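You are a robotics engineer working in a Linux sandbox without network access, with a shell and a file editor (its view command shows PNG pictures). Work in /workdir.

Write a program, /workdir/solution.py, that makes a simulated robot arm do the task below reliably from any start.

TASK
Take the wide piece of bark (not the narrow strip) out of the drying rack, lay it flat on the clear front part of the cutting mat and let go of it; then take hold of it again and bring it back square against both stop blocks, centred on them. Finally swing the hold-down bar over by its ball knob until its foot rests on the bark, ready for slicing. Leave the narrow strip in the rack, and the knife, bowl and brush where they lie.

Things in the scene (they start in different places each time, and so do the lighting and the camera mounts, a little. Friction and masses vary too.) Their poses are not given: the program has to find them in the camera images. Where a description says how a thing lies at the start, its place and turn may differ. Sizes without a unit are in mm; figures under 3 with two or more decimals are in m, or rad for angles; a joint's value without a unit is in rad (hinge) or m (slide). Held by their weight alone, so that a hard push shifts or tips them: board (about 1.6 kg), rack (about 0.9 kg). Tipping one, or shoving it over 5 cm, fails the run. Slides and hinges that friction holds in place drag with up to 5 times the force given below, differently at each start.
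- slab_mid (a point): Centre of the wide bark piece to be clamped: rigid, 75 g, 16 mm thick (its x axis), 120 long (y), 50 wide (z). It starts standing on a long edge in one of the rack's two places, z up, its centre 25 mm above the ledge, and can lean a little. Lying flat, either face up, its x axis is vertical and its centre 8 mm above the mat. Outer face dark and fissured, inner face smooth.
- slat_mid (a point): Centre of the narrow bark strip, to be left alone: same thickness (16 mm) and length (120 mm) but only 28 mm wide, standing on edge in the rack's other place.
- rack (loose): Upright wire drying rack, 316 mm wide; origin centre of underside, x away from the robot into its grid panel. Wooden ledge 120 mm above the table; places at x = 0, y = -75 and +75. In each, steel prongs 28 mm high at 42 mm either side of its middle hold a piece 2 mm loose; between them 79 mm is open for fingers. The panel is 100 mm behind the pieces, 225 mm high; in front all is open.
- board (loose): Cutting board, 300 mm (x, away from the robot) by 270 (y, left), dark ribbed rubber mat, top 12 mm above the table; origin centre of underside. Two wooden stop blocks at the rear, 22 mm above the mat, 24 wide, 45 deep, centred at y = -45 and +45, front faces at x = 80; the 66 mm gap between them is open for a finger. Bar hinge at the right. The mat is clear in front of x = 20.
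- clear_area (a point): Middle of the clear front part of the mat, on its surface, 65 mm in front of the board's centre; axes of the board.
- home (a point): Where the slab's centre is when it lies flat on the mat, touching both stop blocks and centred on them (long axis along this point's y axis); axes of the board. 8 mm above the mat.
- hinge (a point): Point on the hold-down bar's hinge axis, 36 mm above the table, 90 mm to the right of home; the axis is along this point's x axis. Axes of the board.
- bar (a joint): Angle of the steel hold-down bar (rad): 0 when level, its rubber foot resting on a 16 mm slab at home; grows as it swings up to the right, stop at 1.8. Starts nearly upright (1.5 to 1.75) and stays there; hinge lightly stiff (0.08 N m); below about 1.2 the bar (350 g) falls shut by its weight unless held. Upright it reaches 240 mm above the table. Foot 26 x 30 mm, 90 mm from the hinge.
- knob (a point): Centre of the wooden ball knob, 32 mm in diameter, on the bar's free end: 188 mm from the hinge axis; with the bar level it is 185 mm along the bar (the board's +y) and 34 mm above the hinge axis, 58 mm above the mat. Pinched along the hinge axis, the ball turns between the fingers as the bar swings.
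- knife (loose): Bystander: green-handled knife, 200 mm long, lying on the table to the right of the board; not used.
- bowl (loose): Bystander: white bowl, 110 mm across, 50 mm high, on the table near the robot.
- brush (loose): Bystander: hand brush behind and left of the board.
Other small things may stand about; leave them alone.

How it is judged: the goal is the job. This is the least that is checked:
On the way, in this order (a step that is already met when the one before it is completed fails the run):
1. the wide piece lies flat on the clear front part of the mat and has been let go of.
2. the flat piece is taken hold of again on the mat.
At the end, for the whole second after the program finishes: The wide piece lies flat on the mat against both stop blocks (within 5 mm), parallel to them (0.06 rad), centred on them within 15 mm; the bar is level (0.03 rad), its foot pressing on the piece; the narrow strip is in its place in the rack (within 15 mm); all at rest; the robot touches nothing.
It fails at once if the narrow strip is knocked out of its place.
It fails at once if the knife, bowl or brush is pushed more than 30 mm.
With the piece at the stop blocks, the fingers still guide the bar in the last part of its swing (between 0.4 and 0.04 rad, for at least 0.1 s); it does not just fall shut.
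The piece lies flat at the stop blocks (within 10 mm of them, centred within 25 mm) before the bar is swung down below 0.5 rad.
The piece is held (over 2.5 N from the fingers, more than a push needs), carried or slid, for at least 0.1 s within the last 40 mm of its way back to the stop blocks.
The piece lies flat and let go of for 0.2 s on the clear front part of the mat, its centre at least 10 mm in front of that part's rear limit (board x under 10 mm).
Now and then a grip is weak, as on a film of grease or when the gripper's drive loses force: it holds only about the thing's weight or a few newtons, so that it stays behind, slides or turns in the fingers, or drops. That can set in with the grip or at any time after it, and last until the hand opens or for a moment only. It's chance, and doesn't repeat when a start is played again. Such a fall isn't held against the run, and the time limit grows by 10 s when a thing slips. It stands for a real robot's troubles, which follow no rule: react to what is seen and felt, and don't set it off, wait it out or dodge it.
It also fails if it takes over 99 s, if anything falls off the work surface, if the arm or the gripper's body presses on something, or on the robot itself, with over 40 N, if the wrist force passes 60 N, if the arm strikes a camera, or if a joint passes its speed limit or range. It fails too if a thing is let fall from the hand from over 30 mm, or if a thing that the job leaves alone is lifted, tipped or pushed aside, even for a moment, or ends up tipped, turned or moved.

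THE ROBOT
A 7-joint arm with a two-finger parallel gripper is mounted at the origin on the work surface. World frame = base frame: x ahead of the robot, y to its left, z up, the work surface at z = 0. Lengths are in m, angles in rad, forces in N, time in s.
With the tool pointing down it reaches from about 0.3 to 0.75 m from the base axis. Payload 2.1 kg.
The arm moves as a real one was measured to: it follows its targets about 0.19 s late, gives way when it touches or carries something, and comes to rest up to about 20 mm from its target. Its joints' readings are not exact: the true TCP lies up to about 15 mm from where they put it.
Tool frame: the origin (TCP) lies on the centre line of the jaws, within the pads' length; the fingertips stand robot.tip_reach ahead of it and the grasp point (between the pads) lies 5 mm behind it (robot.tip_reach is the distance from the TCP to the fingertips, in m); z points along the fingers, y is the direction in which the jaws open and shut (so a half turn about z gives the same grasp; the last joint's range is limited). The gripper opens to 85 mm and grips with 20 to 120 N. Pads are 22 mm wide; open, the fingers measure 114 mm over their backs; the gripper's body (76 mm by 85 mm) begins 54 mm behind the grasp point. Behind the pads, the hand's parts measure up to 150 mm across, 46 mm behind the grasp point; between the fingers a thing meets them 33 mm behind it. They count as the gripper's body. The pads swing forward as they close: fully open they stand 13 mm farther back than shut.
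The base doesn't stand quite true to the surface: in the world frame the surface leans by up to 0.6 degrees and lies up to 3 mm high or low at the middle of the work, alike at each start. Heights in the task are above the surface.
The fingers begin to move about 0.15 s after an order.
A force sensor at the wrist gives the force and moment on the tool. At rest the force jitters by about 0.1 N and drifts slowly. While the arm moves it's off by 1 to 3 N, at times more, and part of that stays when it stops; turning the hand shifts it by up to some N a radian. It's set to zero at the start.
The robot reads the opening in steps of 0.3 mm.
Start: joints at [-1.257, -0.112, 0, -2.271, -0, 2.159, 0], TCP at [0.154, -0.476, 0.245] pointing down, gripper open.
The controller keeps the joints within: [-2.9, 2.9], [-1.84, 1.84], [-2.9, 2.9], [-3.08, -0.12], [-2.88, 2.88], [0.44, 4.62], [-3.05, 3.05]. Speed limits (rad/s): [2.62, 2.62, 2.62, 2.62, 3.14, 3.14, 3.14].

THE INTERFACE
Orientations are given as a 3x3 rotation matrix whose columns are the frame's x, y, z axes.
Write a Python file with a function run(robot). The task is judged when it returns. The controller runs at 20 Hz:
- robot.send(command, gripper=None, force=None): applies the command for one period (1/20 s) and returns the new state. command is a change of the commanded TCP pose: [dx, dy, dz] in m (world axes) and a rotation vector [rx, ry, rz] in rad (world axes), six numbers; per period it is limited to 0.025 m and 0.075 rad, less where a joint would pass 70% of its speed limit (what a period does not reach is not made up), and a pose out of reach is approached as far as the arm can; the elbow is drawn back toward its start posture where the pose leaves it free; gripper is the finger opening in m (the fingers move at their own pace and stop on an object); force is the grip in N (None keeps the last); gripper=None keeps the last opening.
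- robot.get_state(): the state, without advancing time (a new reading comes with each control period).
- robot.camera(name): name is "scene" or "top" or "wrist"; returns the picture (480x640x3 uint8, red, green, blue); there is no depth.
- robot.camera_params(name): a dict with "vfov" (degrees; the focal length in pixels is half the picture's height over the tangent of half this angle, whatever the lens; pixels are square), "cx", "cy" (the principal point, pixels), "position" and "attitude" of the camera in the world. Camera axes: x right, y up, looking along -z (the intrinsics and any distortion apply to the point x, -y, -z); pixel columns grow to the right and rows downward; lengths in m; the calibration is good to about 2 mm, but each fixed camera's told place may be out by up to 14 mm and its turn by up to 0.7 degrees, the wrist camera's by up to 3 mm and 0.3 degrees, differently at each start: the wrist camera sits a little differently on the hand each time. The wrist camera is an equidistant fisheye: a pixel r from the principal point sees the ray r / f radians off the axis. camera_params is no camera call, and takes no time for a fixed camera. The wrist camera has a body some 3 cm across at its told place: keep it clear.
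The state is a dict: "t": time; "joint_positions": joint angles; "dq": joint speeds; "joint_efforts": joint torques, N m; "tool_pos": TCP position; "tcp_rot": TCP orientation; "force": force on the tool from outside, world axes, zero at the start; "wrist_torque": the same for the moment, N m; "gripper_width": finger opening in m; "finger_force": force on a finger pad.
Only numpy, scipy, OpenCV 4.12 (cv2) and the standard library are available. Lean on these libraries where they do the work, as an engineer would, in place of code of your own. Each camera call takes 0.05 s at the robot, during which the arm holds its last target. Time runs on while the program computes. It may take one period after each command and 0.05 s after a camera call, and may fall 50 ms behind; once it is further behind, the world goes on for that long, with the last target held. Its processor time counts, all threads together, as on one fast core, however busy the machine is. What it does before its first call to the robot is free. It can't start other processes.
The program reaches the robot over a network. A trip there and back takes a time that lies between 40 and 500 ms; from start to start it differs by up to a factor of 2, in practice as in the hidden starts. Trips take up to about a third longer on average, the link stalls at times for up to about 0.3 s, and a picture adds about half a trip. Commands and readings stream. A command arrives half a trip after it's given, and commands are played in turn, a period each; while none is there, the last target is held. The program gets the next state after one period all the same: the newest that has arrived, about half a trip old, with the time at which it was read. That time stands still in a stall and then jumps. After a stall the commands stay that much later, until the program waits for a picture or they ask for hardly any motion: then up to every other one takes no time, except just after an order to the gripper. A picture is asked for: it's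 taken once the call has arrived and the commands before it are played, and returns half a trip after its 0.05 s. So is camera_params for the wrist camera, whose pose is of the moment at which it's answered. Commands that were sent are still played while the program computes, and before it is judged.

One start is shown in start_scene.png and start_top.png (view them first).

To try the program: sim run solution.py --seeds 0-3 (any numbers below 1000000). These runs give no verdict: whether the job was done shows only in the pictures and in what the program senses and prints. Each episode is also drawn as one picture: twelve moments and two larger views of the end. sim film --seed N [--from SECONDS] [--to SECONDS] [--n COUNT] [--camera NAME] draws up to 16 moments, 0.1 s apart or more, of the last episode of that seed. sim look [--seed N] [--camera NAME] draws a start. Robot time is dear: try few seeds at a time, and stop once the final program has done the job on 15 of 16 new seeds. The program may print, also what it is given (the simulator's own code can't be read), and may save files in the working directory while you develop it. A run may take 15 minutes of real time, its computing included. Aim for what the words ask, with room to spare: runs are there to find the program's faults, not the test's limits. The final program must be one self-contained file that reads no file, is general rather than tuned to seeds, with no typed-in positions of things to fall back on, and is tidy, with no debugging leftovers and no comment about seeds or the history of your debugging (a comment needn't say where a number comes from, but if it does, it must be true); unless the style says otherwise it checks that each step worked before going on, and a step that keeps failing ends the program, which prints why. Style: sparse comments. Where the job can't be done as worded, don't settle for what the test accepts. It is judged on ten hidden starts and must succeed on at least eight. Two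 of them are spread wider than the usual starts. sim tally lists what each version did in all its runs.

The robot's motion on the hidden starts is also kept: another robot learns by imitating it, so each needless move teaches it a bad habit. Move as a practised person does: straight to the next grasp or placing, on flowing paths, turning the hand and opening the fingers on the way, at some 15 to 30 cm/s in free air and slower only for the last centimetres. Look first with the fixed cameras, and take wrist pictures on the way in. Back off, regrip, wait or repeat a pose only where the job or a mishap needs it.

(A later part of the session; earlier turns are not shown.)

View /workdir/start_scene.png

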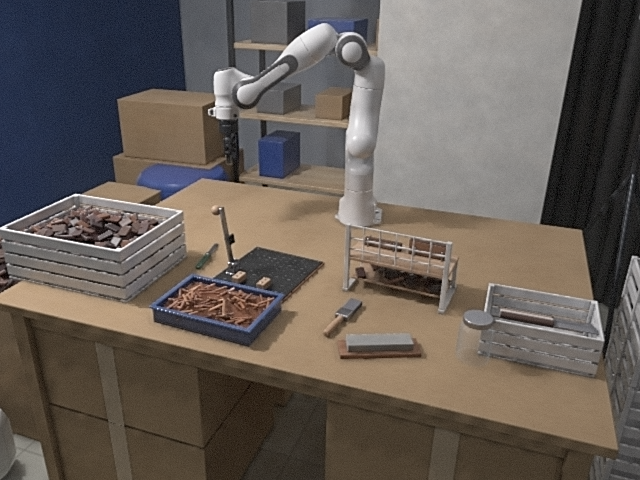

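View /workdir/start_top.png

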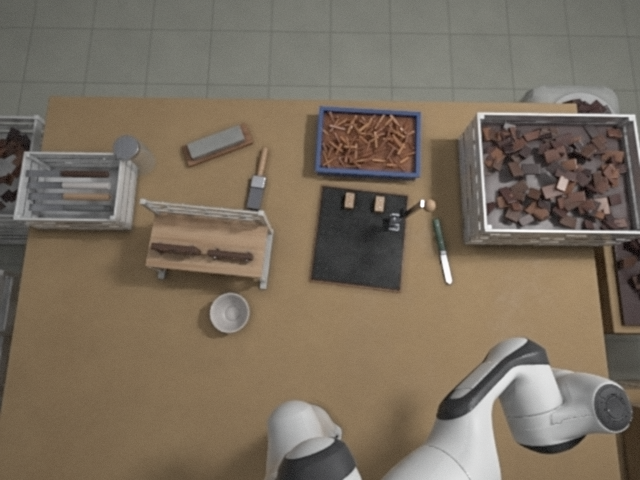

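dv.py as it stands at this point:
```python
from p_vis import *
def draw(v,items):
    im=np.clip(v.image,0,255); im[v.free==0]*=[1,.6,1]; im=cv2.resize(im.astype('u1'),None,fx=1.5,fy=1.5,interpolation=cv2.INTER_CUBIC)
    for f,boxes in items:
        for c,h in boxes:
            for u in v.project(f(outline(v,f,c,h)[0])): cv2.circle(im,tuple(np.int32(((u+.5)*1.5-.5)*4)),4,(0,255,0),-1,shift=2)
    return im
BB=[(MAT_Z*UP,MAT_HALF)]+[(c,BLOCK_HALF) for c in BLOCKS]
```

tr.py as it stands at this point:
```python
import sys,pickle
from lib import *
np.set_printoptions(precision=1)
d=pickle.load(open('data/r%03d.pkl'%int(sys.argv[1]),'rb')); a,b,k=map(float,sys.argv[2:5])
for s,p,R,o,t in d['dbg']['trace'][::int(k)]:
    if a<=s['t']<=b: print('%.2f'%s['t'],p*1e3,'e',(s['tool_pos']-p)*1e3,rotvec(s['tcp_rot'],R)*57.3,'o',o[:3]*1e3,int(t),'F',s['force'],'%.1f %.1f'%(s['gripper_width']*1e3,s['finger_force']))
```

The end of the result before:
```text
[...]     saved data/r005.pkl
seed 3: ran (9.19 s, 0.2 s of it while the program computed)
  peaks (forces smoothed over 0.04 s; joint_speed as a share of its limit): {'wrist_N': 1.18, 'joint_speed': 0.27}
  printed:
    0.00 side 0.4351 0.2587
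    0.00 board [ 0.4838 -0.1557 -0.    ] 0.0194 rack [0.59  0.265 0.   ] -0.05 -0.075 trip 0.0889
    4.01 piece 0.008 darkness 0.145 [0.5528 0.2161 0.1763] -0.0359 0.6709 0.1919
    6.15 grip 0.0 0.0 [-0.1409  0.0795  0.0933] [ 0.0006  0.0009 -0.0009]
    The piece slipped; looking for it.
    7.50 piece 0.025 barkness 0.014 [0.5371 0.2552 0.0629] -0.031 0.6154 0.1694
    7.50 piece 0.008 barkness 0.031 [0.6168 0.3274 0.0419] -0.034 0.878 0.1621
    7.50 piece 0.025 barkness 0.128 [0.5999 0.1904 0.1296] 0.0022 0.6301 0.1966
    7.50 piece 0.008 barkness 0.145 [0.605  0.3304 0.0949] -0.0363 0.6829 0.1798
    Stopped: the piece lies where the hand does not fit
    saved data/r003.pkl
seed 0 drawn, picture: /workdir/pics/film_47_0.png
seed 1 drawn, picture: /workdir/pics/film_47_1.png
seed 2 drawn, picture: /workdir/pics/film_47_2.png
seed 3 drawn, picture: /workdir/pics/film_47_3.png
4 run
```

```bash
cd /workdir; cat > sh.py <<'E'
import sys,pickle
from lib import *
from dv import draw
def gg(ims,c):
    while len(ims)%c: ims.append(np.zeros_like(ims[0]))
    return np.vstack([np.hstack(ims[i:i+c]) for i in range(0,len(ims),c)])[:,:,::-1]
def views(n):
  d=pickle.load(open('data/r%03d.pkl'%int(n),'rb')); G=[]
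  for im,p,r,f,c,fe,free,fp,fr,b in d['dbg']['show']:
    if im is not None:
        v=View(im,dict(vfov=60,cx=0,cy=0),Frame(p,r)); v.image=im.astype('f4'); v.focal,v.centre,v.fisheye=f,c,fe; v.mask=free; G.append((v,[]))
    G[-1][1].append((Frame(fp,fr),b))
  return G
if __name__=='__main__':
  ims=[]
  for a in sys.argv[1:]:
    n,_,k=a.partition(':'); G=views(n); G=[G[int(i)] for i in k.split(',')] if k else G
    ims+=[cv2.resize(draw(v,it),(640,480),interpolation=cv2.INTER_AREA)[:430,70:570] for v,it in G]
  cv2.imwrite('pics/z.png',gg(ims,4))
E
python3 sh.py 6 3 5:0,1,3,4 4:3
```

View /workdir/pics/z.png

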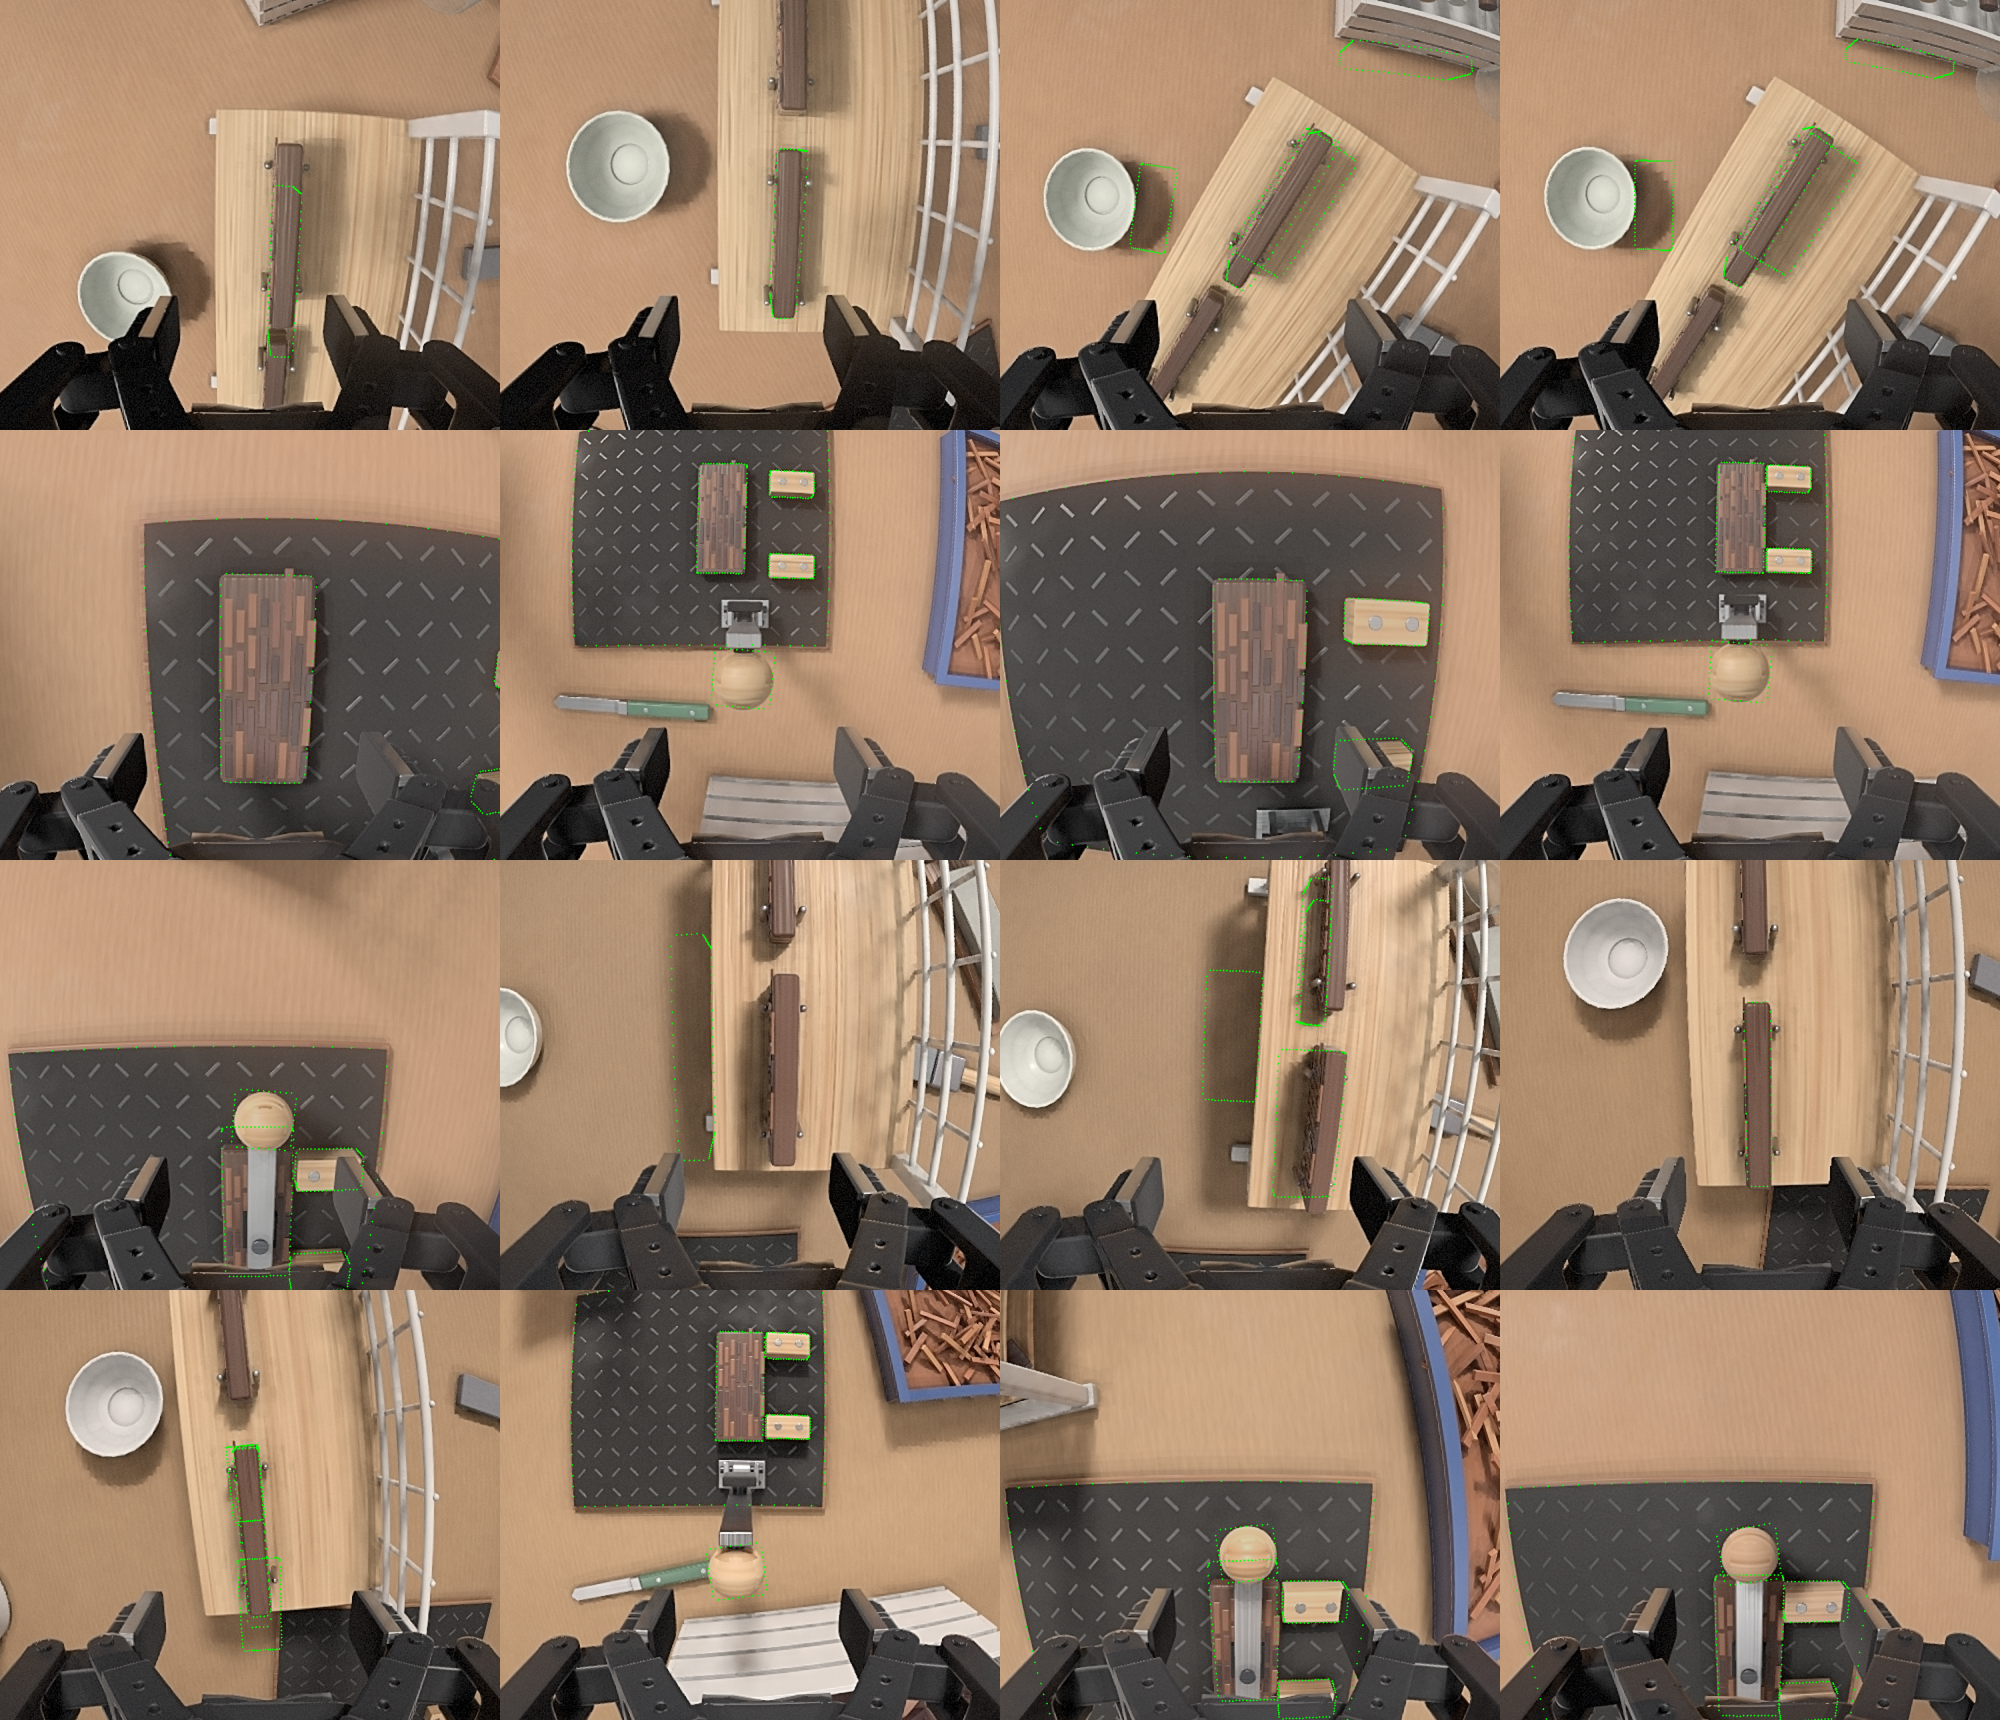

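```bash
cd /workdir; cat > f1.py <<'E'
from sh import *
V=[views(n)[k][0] for n,k in ((6,0),(6,4),(6,5),(3,0),(3,1),(5,0),(5,2),(4,0))]
ims=[]
def hue(rgb):
    b=cv2.GaussianBlur(rgb,None,1.2); return (b[...,1]-b[...,2]+3)/(np.maximum(b[...,0]-b[...,2],0)+4)
for v in V:
    h=hue(v.image); ims.append(cv2.applyColorMap(np.clip(h/.8*255,0,255).astype('u1'),cv2.COLORMAP_TURBO)[:430,70:570,::-1])
for v in V:
    ims.append(cv2.applyColorMap(np.clip(v.image[...,1]/200*255,0,255).astype('u1'),cv2.COLORMAP_TURBO)[:430,70:570,::-1])
cv2.imwrite('pics/z.png',gg(ims,4))
cv2.imwrite('pics/r.png',gg([cv2.resize(views(n)[k][0].image.astype('u1')[0:200,230:430],None,fx=3,fy=3,interpolation=cv2.INTER_CUBIC) for n,k in ((6,7),(5,3),(4,2))],3))
E
python3 f1.py; python3 tr.py 6 21 22.5 1; echo; python3 tr.py 5 18.2 21.2 2; echo;  python3 tr.py 5 25.1 29.2 3
```

View /workdir/pics/z.png

View /workdir/pics/r.png

```text
21.03 [ 416.4 -142.1   27.2] e [-2.1 -0.8  1.4] [-0.3  0.3  0.1] o [ 0.1 -1.1  1.4] 1 F [-1.  -0.4  0.1] 68.1 0.0
21.08 [ 416.4 -142.1   27.2] e [-2.  -0.8  1.4] [-0.3  0.3  0.1] o [-0.1 -1.2  1.5] 1 F [-1.  -0.6  0.1] 60.8 0.0
21.13 [ 416.4 -142.1   27.2] e [-1.2 -1.   1.7] [-0.4  0.1  0.1] o [-0.1 -1.2  1.5] 0 F [0.2 0.1 1.2] 53.3 0.7
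21.18 [ 416.4 -142.1   27.2] e [-0.4 -1.2  2.4] [-0.4 -0.   0.1] o [-0.1 -1.2  1.5] 0 F [-0.8 -0.8  0.4] 49.1 31.9
21.23 [ 416.4 -142.1   27.2] e [-0.2 -1.3  2.4] [-0.4 -0.   0.1] o [-0.1 -1.2  1.5] 0 F [-1.2 -0.3 -0.8] 49.1 31.9
21.28 [ 417.3 -143.4   30.6] e [-1.2  0.1 -1.2] [-0.4 -0.   0.1] o [-0.2 -2.5  3.8] 1 F [-1.7 -0.   2.4] 49.1 32.2
21.33 [ 418.4 -143.4   31.6] e [-2.2  0.1 -2.2] [-0.4 -0.   0. ] o [-0.2 -2.5  3.8] 1 F [-1.9  0.2  3.9] 49.1 32.5
21.38 [ 420.9 -144.    32.3] e [-4.8  0.7 -3. ] [-0.4 -0.  -0.1] o [-0.2 -2.4  3.8] 1 F [-1.1 -0.7  1.9] 49.1 32.3
21.43 [ 425.3 -145.3   32.8] e [-9.1  2.  -3.4] [-0.4 -0.  -0.2] o [-0.2 -2.4  3.8] 1 F [-1.1 -0.5  0.3] 49.7 14.7
21.48 [ 431.4 -147.1   33.1] e [-14.6   3.8  -3.4] [-0.4 -0.1 -0.4] o [-0.2 -2.4  3.8] 1 F [-1.5 -0.3 -0.8] 49.9 3.6
21.52 [ 438.9 -149.5   33.3] e [-21.2   6.1  -3.2] [-0.4 -0.1 -0.5] o [-0.2 -2.4  3.7] 1 F [-2.  -0.2 -0.4] 49.9 1.7
21.58 [ 446.9 -152.    33.5] e [-27.    8.4  -2.5] [-0.4 -0.2 -0.6] o [-0.1 -2.4  3.7] 1 F [-2.5 -0.3 -0.1] 49.9 1.4
21.63 [ 455.  -154.5   33.5] e [-31.6  10.3  -1.9] [-0.4 -0.2 -0.8] o [ 0.1 -2.4  3.7] 1 F [-2.  -0.4 -0. ] 49.9 1.4
21.68 [ 463.  -157.1   33.6] e [-34.7  11.6  -1.4] [-0.4 -0.2 -0.9] o [ 0.3 -2.4  3.7] 1 F [-1.6 -0.1  0.8] 49.9 1.3
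21.73 [ 471.  -159.6   33.6] e [-37.5  12.6  -1.1] [-0.4 -0.2 -0.9] o [ 0.4 -2.4  3.7] 1 F [-1.9 -1.3  2. ] 49.9 1.3
21.77 [ 479.1 -162.1   33.6] e [-38.4  12.9  -0.9] [-0.4 -0.2 -0.8] o [ 0.5 -2.4  3.6] 1 F [-1.2 -0.4  0.2] 49.9 1.3
21.82 [ 487.2 -164.5   33.6] e [-38.9  12.8  -0.9] [-0.3 -0.1 -0.7] o [ 0.7 -2.5  3.6] 1 F [-1.5 -0.3  1.6] 49.9 1.4
21.88 [ 495.3 -166.7   33.6] e [-41.5  13.1  -0.3] [-0.1  0.5 -0.7] o [ 0.8 -2.5  3.6] 1 F [-3.7 -0.4 -0.3] 49.1 31.6
21.93 [ 503.5 -168.7   33.6] e [-42.   12.4   1.3] [-0.1  0.4 -0.6] o [ 0.8 -2.5  3.7] 1 F [-0.7  0.1 -0.6] 49.1 31.5
21.98 [ 511.7 -170.5   33.6] e [-41.2  11.1   2.2] [-0.1  0.1 -0.5] o [ 0.9 -2.5  3.7] 1 F [-1.6 -1.3  0.4] 49.1 31.5
22.03 [ 519.8 -171.6   33.6] e [-40.3   9.4   2.3] [-0.2 -0.  -0.4] o [ 1.1 -2.6  3.8] 1 F [-1.  -0.2 -0.8] 49.1 31.5
22.08 [ 526.9 -171.5   33.6] e [-38.7   6.7   1.7] [-0.2 -0.1 -0.4] o [ 0.9 -2.5  3.9] 1 F [-0.3 -0.5 -0.6] 49.1 31.5
22.13 [ 532.8 -171.    33.6] e [-36.1   3.9   0.7] [-0.2 -0.1 -0.3] o [ 0.8 -2.5  3.9] 1 F [-0.2 -0.1 -1.2] 49.1 31.5
22.18 [ 537.1 -170.6   33.6] e [-34.1   2.    0. ] [-0.2  0.  -0.2] o [ 0.9 -2.5  3.9] 1 F [-31.2   4.1  51.9] 49.1 37.7
22.23 [ 502.9 -168.7   30.6] e [ 5.1 -1.5  4.6] [ 0.   0.6 -0.2] o [-11.5   0.4   3.9] 0 F [-0.5 -0.7 -0.1] 49.1 31.6
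22.28 [ 502.9 -168.7   30.6] e [13.6 -3.1  5.7] [-0.1  0.3 -0.1] o [-11.5   0.4   3.9] 0 F [-0.1 -1.1  0.9] 49.1 31.6
22.33 [ 502.9 -168.7   30.6] e [21.4 -3.6  5.8] [-0.1  0.  -0.1] o [-11.5   0.4   3.9] 0 F [-0.2 -1.   0.7] 49.1 31.6
22.37 [ 502.9 -168.7   30.6] e [25.6 -3.4  5.2] [-0.1 -0.1 -0. ] o [-11.5   0.4   3.9] 0 F [ 1.1 -0.7  0.1] 49.1 31.6
22.43 [ 502.9 -168.7   30.6] e [27.9 -2.8  3.2] [-0.1 -0.1  0.1] o [-11.5   0.4   3.9] 0 F [-5.6  1.2 19.2] 49.1 33.7
22.48 [ 502.9 -168.7   30.6] e [27.6 -2.7  3.4] [-0.1 -0.2  0.1] o [-11.5   0.4   3.9] 0 F [-0.2 -0.8  1.6] 50.5 0.0

18.23 [ 534.5 -169.2   27.5] e [ 0.2 -0.4  0.2] [-0.1 -0.   0.3] o [1.1 0.9 2.2] 0 F [ 0.6 -1.   0.5] 49.4 32.3
18.35 [ 536.7 -170.1   29.8] e [-2.1  0.3 -2.4] [-0.2  0.   0.3] o [1.3 0.4 2.3] 1 F [-0.7  0.1  1.9] 49.4 33.5
18.44 [ 543.  -173.    31.1] e [-8.4  3.3 -3.7] [-0.2  0.   0.3] o [1.3 0.4 2.3] 1 F [-0.6  0.4  2.3] 49.4 33.6
18.54 [ 555.2 -179.5   31.6] e [-20.6   9.7  -4.2] [-0.2  0.   0.2] o [1.3 0.4 2.2] 1 F [-0.8  0.3  2.4] 49.4 33.7
18.64 [ 569.8 -187.3   31.7] e [-35.   17.5  -4.2] [-0.2  0.   0.1] o [1.2 0.4 2.2] 1 F [-1.5  0.8  1.3] 49.4 33.6
18.76 [ 584.5 -194.9   31.7] e [-47.6  24.4  -3.5] [-0.2 -0.1  0.1] o [1.1 0.4 1.9] 1 F [-1.5  0.3 -0.8] 49.4 32.3
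18.85 [ 599.7 -201.5   31.7] e [-56.4  28.7  -2.8] [-0.3 -0.2  0.2] o [1.2 0.4 1.7] 1 F [-0.7  0.4 -1.2] 49.4 32.3
18.96 [ 614.7 -205.3   31.7] e [-58.3  26.2  -2.3] [-0.5 -0.2  0.2] o [1.4 0.4 1.6] 1 F [-0.4  0.7 -1. ] 49.4 32.3
18.97 [ 624.6 -206.5   31.7] e [-67.1  26.9  -2.3] [-0.5 -0.2  0.2] o [1.2 0.5 1.5] 1 F [-0.7  0.4 -1.6] 49.4 32.3
19.16 [ 628.  -206.9   31.7] e [-42.7  12.6  -2.4] [-0.6 -0.1  0. ] o [1.1 0.6 1.4] 1 F [-1.  -0.2 -0.3] 49.4 32.3
19.25 [ 629.5 -207.1   31.7] e [-30.6   6.4  -2.4] [-0.6 -0.1 -0.1] o [1.3 0.5 1.3] 1 F [-0.8 -1.8 -0.6] 49.4 32.3
19.35 [ 631.  -207.3   31.7] e [-18.3   1.9  -2.4] [-0.6 -0.  -0.1] o [1.6 0.3 1. ] 1 F [-0.3 -1.1 -0.8] 49.4 32.4
19.45 [ 632.5 -207.5   31.7] e [-10.5  -0.7  -2.3] [-0.6  0.1 -0. ] o [1.6 0.  0.7] 1 F [ 0.3 -0.5 -1. ] 49.4 32.4
19.53 [ 634.  -207.7   31.7] e [-8.5 -1.6 -2.2] [-0.6  0.1  0. ] o [ 1.6 -0.5  0.4] 1 F [-0.1 -0.7 -1.1] 49.4 32.4
19.66 [ 635.5 -207.8   31.7] e [-7.5 -2.1 -1.8] [-0.6  0.   0. ] o [ 1.4 -1.   0.2] 1 F [-0.3 -0.6 -1. ] 49.4 32.4
19.76 [ 637.  -208.    31.7] e [-7.6 -2.4 -1.6] [-0.6  0.   0. ] o [ 1.2 -1.4 -0. ] 1 F [-0.5 -0.9 -0.6] 49.4 32.4
19.84 [ 638.5 -208.2   31.7] e [-8.  -2.5 -1.4] [-0.6  0.   0. ] o [ 0.9 -1.8 -0.2] 1 F [-0.6 -1.  -0.9] 49.4 32.4
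19.93 [ 640.  -208.4   31.7] e [-8.3 -2.6 -1.2] [-0.6  0.   0. ] o [ 0.7 -2.3 -0.3] 1 F [-0.6 -0.7 -1.3] 49.4 32.4
20.06 [ 641.5 -208.6   31.7] e [-8.  -2.4 -0.8] [-0.6  0.   0.1] o [ 0.4 -2.7 -0.4] 1 F [-0.7 -0.6 -1. ] 49.4 32.4
20.16 [ 642.9 -208.7   31.7] e [-7.9 -2.  -0.6] [-0.6  0.   0.1] o [ 0.2 -3.1 -0.4] 1 F [-0.5 -0.6 -1. ] 49.4 32.4
20.25 [ 644.4 -208.9   31.7] e [-7.9 -1.6 -0.3] [-0.5  0.   0.2] o [ 0.1 -3.3 -0.5] 1 F [-2.2 -0.8 -0.1] 49.4 32.3
20.36 [ 645.9 -209.1   31.7] e [-9.3 -1.2 -0.6] [-0.4  0.3  0.1] o [-0.4 -3.5 -0.5] 1 F [-2.5 -0.7 -0.6] 49.4 32.3
20.46 [ 647.4 -209.3   31.7] e [-10.8  -1.   -0.7] [-0.4  0.5  0.1] o [-1.2 -3.7 -0.7] 1 F [-3.1 -0.4 -0.4] 49.4 32.3
20.56 [ 636.6 -210.3   28. ] e [0.  0.  2.9] [-0.3  0.7  0.1] o [-9.1 -5.2 -1.5] 0 F [-3.6 -0.6 -0.2] 49.4 32.4
20.65 [ 636.6 -210.3   28. ] e [0.  0.1 2.9] [-0.2  0.9  0.1] o [-9.1 -5.2 -1.5] 0 F [-4.6 -0.5 -0.1] 49.4 32.4
20.74 [ 636.6 -210.3   28. ] e [0.1 0.1 2.8] [-0.2  1.1  0.1] o [-9.1 -5.2 -1.5] 0 F [-5.4 -0.6  0.2] 49.4 32.4
20.85 [ 636.6 -210.3   28. ] e [0.1 0.1 2.6] [-0.1  1.4  0.1] o [-9.1 -5.2 -1.5] 0 F [-6.1 -0.6  1.1] 49.4 32.5
20.94 [ 636.6 -210.3   28. ] e [0.1 0.2 2. ] [-0.1  1.4  0. ] o [-9.1 -5.2 -1.5] 0 F [-7.1 -0.1  3.1] 49.4 34.9
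21.04 [ 636.6 -210.3   29.7] e [3.2 0.2 0.7] [-0.2  0.8  0.1] o [-8.8 -5.2 -1.3] 1 F [-0.5  0.2  0.8] 61.1 0.0
21.13 [ 636.6 -210.3   35.3] e [ 6.3  0.9 -4.1] [-0.3  0.3  0.2] o [-7.6 -5.  -0.7] 1 F [-0.6 -0.9  0. ] 68.1 0.0

25.27 [ 613.9 -349.7  215.6] e [ 0.2  0.4 -0.4] [ 0.3 -0.  -0.1] o [ 0.4 -0.2  0.5] 0 F [-1.1 -0.6  2.8] 30.4 29.4
25.43 [ 615.2 -342.1  217.1] e [-1.1 -7.3 -1.9] [ 0.3 -0.  -0.1] o [ 0.9  0.3 -0.3] 0 F [-1.2 -0.3  2.1] 30.1 29.5
25.57 [ 618.3 -321.4  221. ] e [ -4.2 -28.   -5.8] [ 0.3 -0.  -0.1] o [ 0.9  0.4 -0.6] 0 F [-1.1 -0.   2.2] 30.1 29.5
25.71 [ 622.1 -296.1  222.5] e [ -7.9 -53.1  -7.1] [ 0.2  0.  -0. ] o [ 0.9  0.4 -0.6] 0 F [-0.3 -2.9 -1.7] 30.1 29.7
25.84 [ 625.9 -270.9  220.6] e [-10.9 -72.9  -3.8] [-0.1  0.1 -0. ] o [ 0.9  0.4 -0.6] 0 F [-1.4 -4.2 -1.6] 30.1 29.8
26.02 [ 629.6 -246.1  215.3] e [-11.5 -74.2   5.4] [-0.4  0.4 -0.1] o [ 0.9  0.4 -0.6] 0 F [-1.3 -3.9 -1.6] 30.1 29.8
26.18 [ 633.3 -222.4  206.7] e [-11.4 -71.2  15.1] [-0.5  0.4 -0.1] o [ 0.9  0.4 -0.5] 0 F [-2.  -3.6 -1.6] 30.1 29.8
26.32 [ 636.7 -200.   195. ] e [-11.2 -67.8  24.3] [-0.5  0.4 -0.1] o [ 1.   0.3 -0.5] 0 F [-2.3 -2.5  0.9] 30.1 29.8
26.37 [ 639.9 -179.4  180.4] e [-13.5 -81.4  37.7] [-0.5  0.4 -0.1] o [ 1.1  0.3 -0.5] 0 F [-1.5 -2.6 -0.8] 30.1 29.7
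26.63 [ 642.9 -161.   163.2] e [-10.2 -56.5  40.5] [-0.4  0.4  0. ] o [ 1.1  0.3 -0.5] 0 F [-0.5 -1.1  1.3] 30.1 29.6
26.77 [ 645.6 -145.   143.6] e [-10.4 -55.4  51. ] [-0.4  0.3  0.1] o [ 1.1  0.3 -0.5] 0 F [-0.5 -2.1  1.5] 30.1 29.6
26.93 [ 647.9 -131.9  122. ] e [-10.2 -51.3  60.9] [-0.5 -0.1  0. ] o [ 1.1  0.4 -0.4] 0 F [-0.2 -2.7 -0.7] 30.1 29.8
27.08 [ 649.7 -122.2  100.2] e [ -9.1 -42.   66.2] [-0.4 -0.2  0. ] o [ 1.1  0.5 -0.3] 0 F [-0.8  1.   0.8] 30.1 29.8
27.23 [ 650.3 -119.6   92.5] e [ -6.8 -26.2  52.4] [-0.2 -0.   0.1] o [ 1.1  0.5 -0.3] 0 F [-0.2 -0.9 -0.1] 30.1 29.7
27.38 [ 650.4 -118.7   88.8] e [ -4.5 -12.5  32.7] [-0.1  0.1  0.2] o [ 1.1  0.5 -0.3] 0 F [-1.9  1.5  0.7] 30.1 29.7
27.52 [ 650.5 -117.8   85.1] e [-3.1 -4.6 17.1] [0.  0.1 0.2] o [ 1.1  0.5 -0.3] 0 F [-1.5  0.7 -0.9] 30.1 29.6
27.68 [ 650.6 -116.9   81.4] e [-2.7 -2.4 12.3] [0.1 0.2 0.3] o [ 1.1  0.5 -0.3] 0 F [-1.   0.4  0.5] 30.1 29.6
27.82 [ 650.7 -115.9   77.7] e [-2.7 -2.3 12.7] [0.1 0.2 0.3] o [ 1.1  0.5 -0.3] 0 F [-1.7  0.5  0.5] 30.1 29.6
27.98 [ 650.8 -115.    74. ] e [-2.6 -2.2 12.9] [0.1 0.2 0.2] o [ 1.1  0.5 -0.3] 0 F [-0.9  1.1  0.8] 30.1 29.6
28.12 [ 650.9 -114.1   70.4] e [-2.5 -2.1 12.9] [0.1 0.2 0.2] o [ 1.1  0.5 -0.3] 0 F [-1.4  0.9  0.8] 30.1 29.6
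28.27 [ 651.  -113.2   66.8] e [-2.4 -1.9 12.5] [0.1 0.2 0.1] o [ 1.1  0.5 -0.3] 0 F [-1.2  0.5  1.1] 30.1 29.6
28.36 [ 651.1 -112.3   63.1] e [-2.4 -2.3 14. ] [0.1 0.1 0.1] o [ 1.1  0.5 -0.3] 0 F [-1.1  0.7  1. ] 30.1 29.6
28.57 [ 651.3 -111.4   59.5] e [-2.3 -2.  12.2] [0.1 0.1 0.1] o [ 1.1  0.5 -0.3] 0 F [-1.   0.5  0.6] 30.1 29.6
28.71 [ 651.4 -110.5   55.8] e [-2.3 -2.2 12.6] [0.1 0.  0. ] o [ 1.1  0.5 -0.3] 0 F [-0.3  0.1  0.6] 30.1 29.6
28.87 [ 649.2 -112.6   67.8] e [-0. -0.  0.] [ 0.1  0.  -0. ] o [-0.9 -0.2  6.2] 0 F [-4.8  0.3  7.5] 30.1 30.0
29.00 [ 649.2 -112.6   67.8] e [-0.  0. -0.] [ 0.1  0.  -0. ] o [-0.9 -0.2  6.2] 0 F [-4.6 -0.3  8.2] 30.1 30.1
29.18 [ 649.2 -112.6   67.8] e [-0.  -0.   0.1] [ 0.1  0.  -0. ] o [-0.9 -0.2  6.2] 0 F [-3.7  0.3  4.9] 30.1 29.9
```

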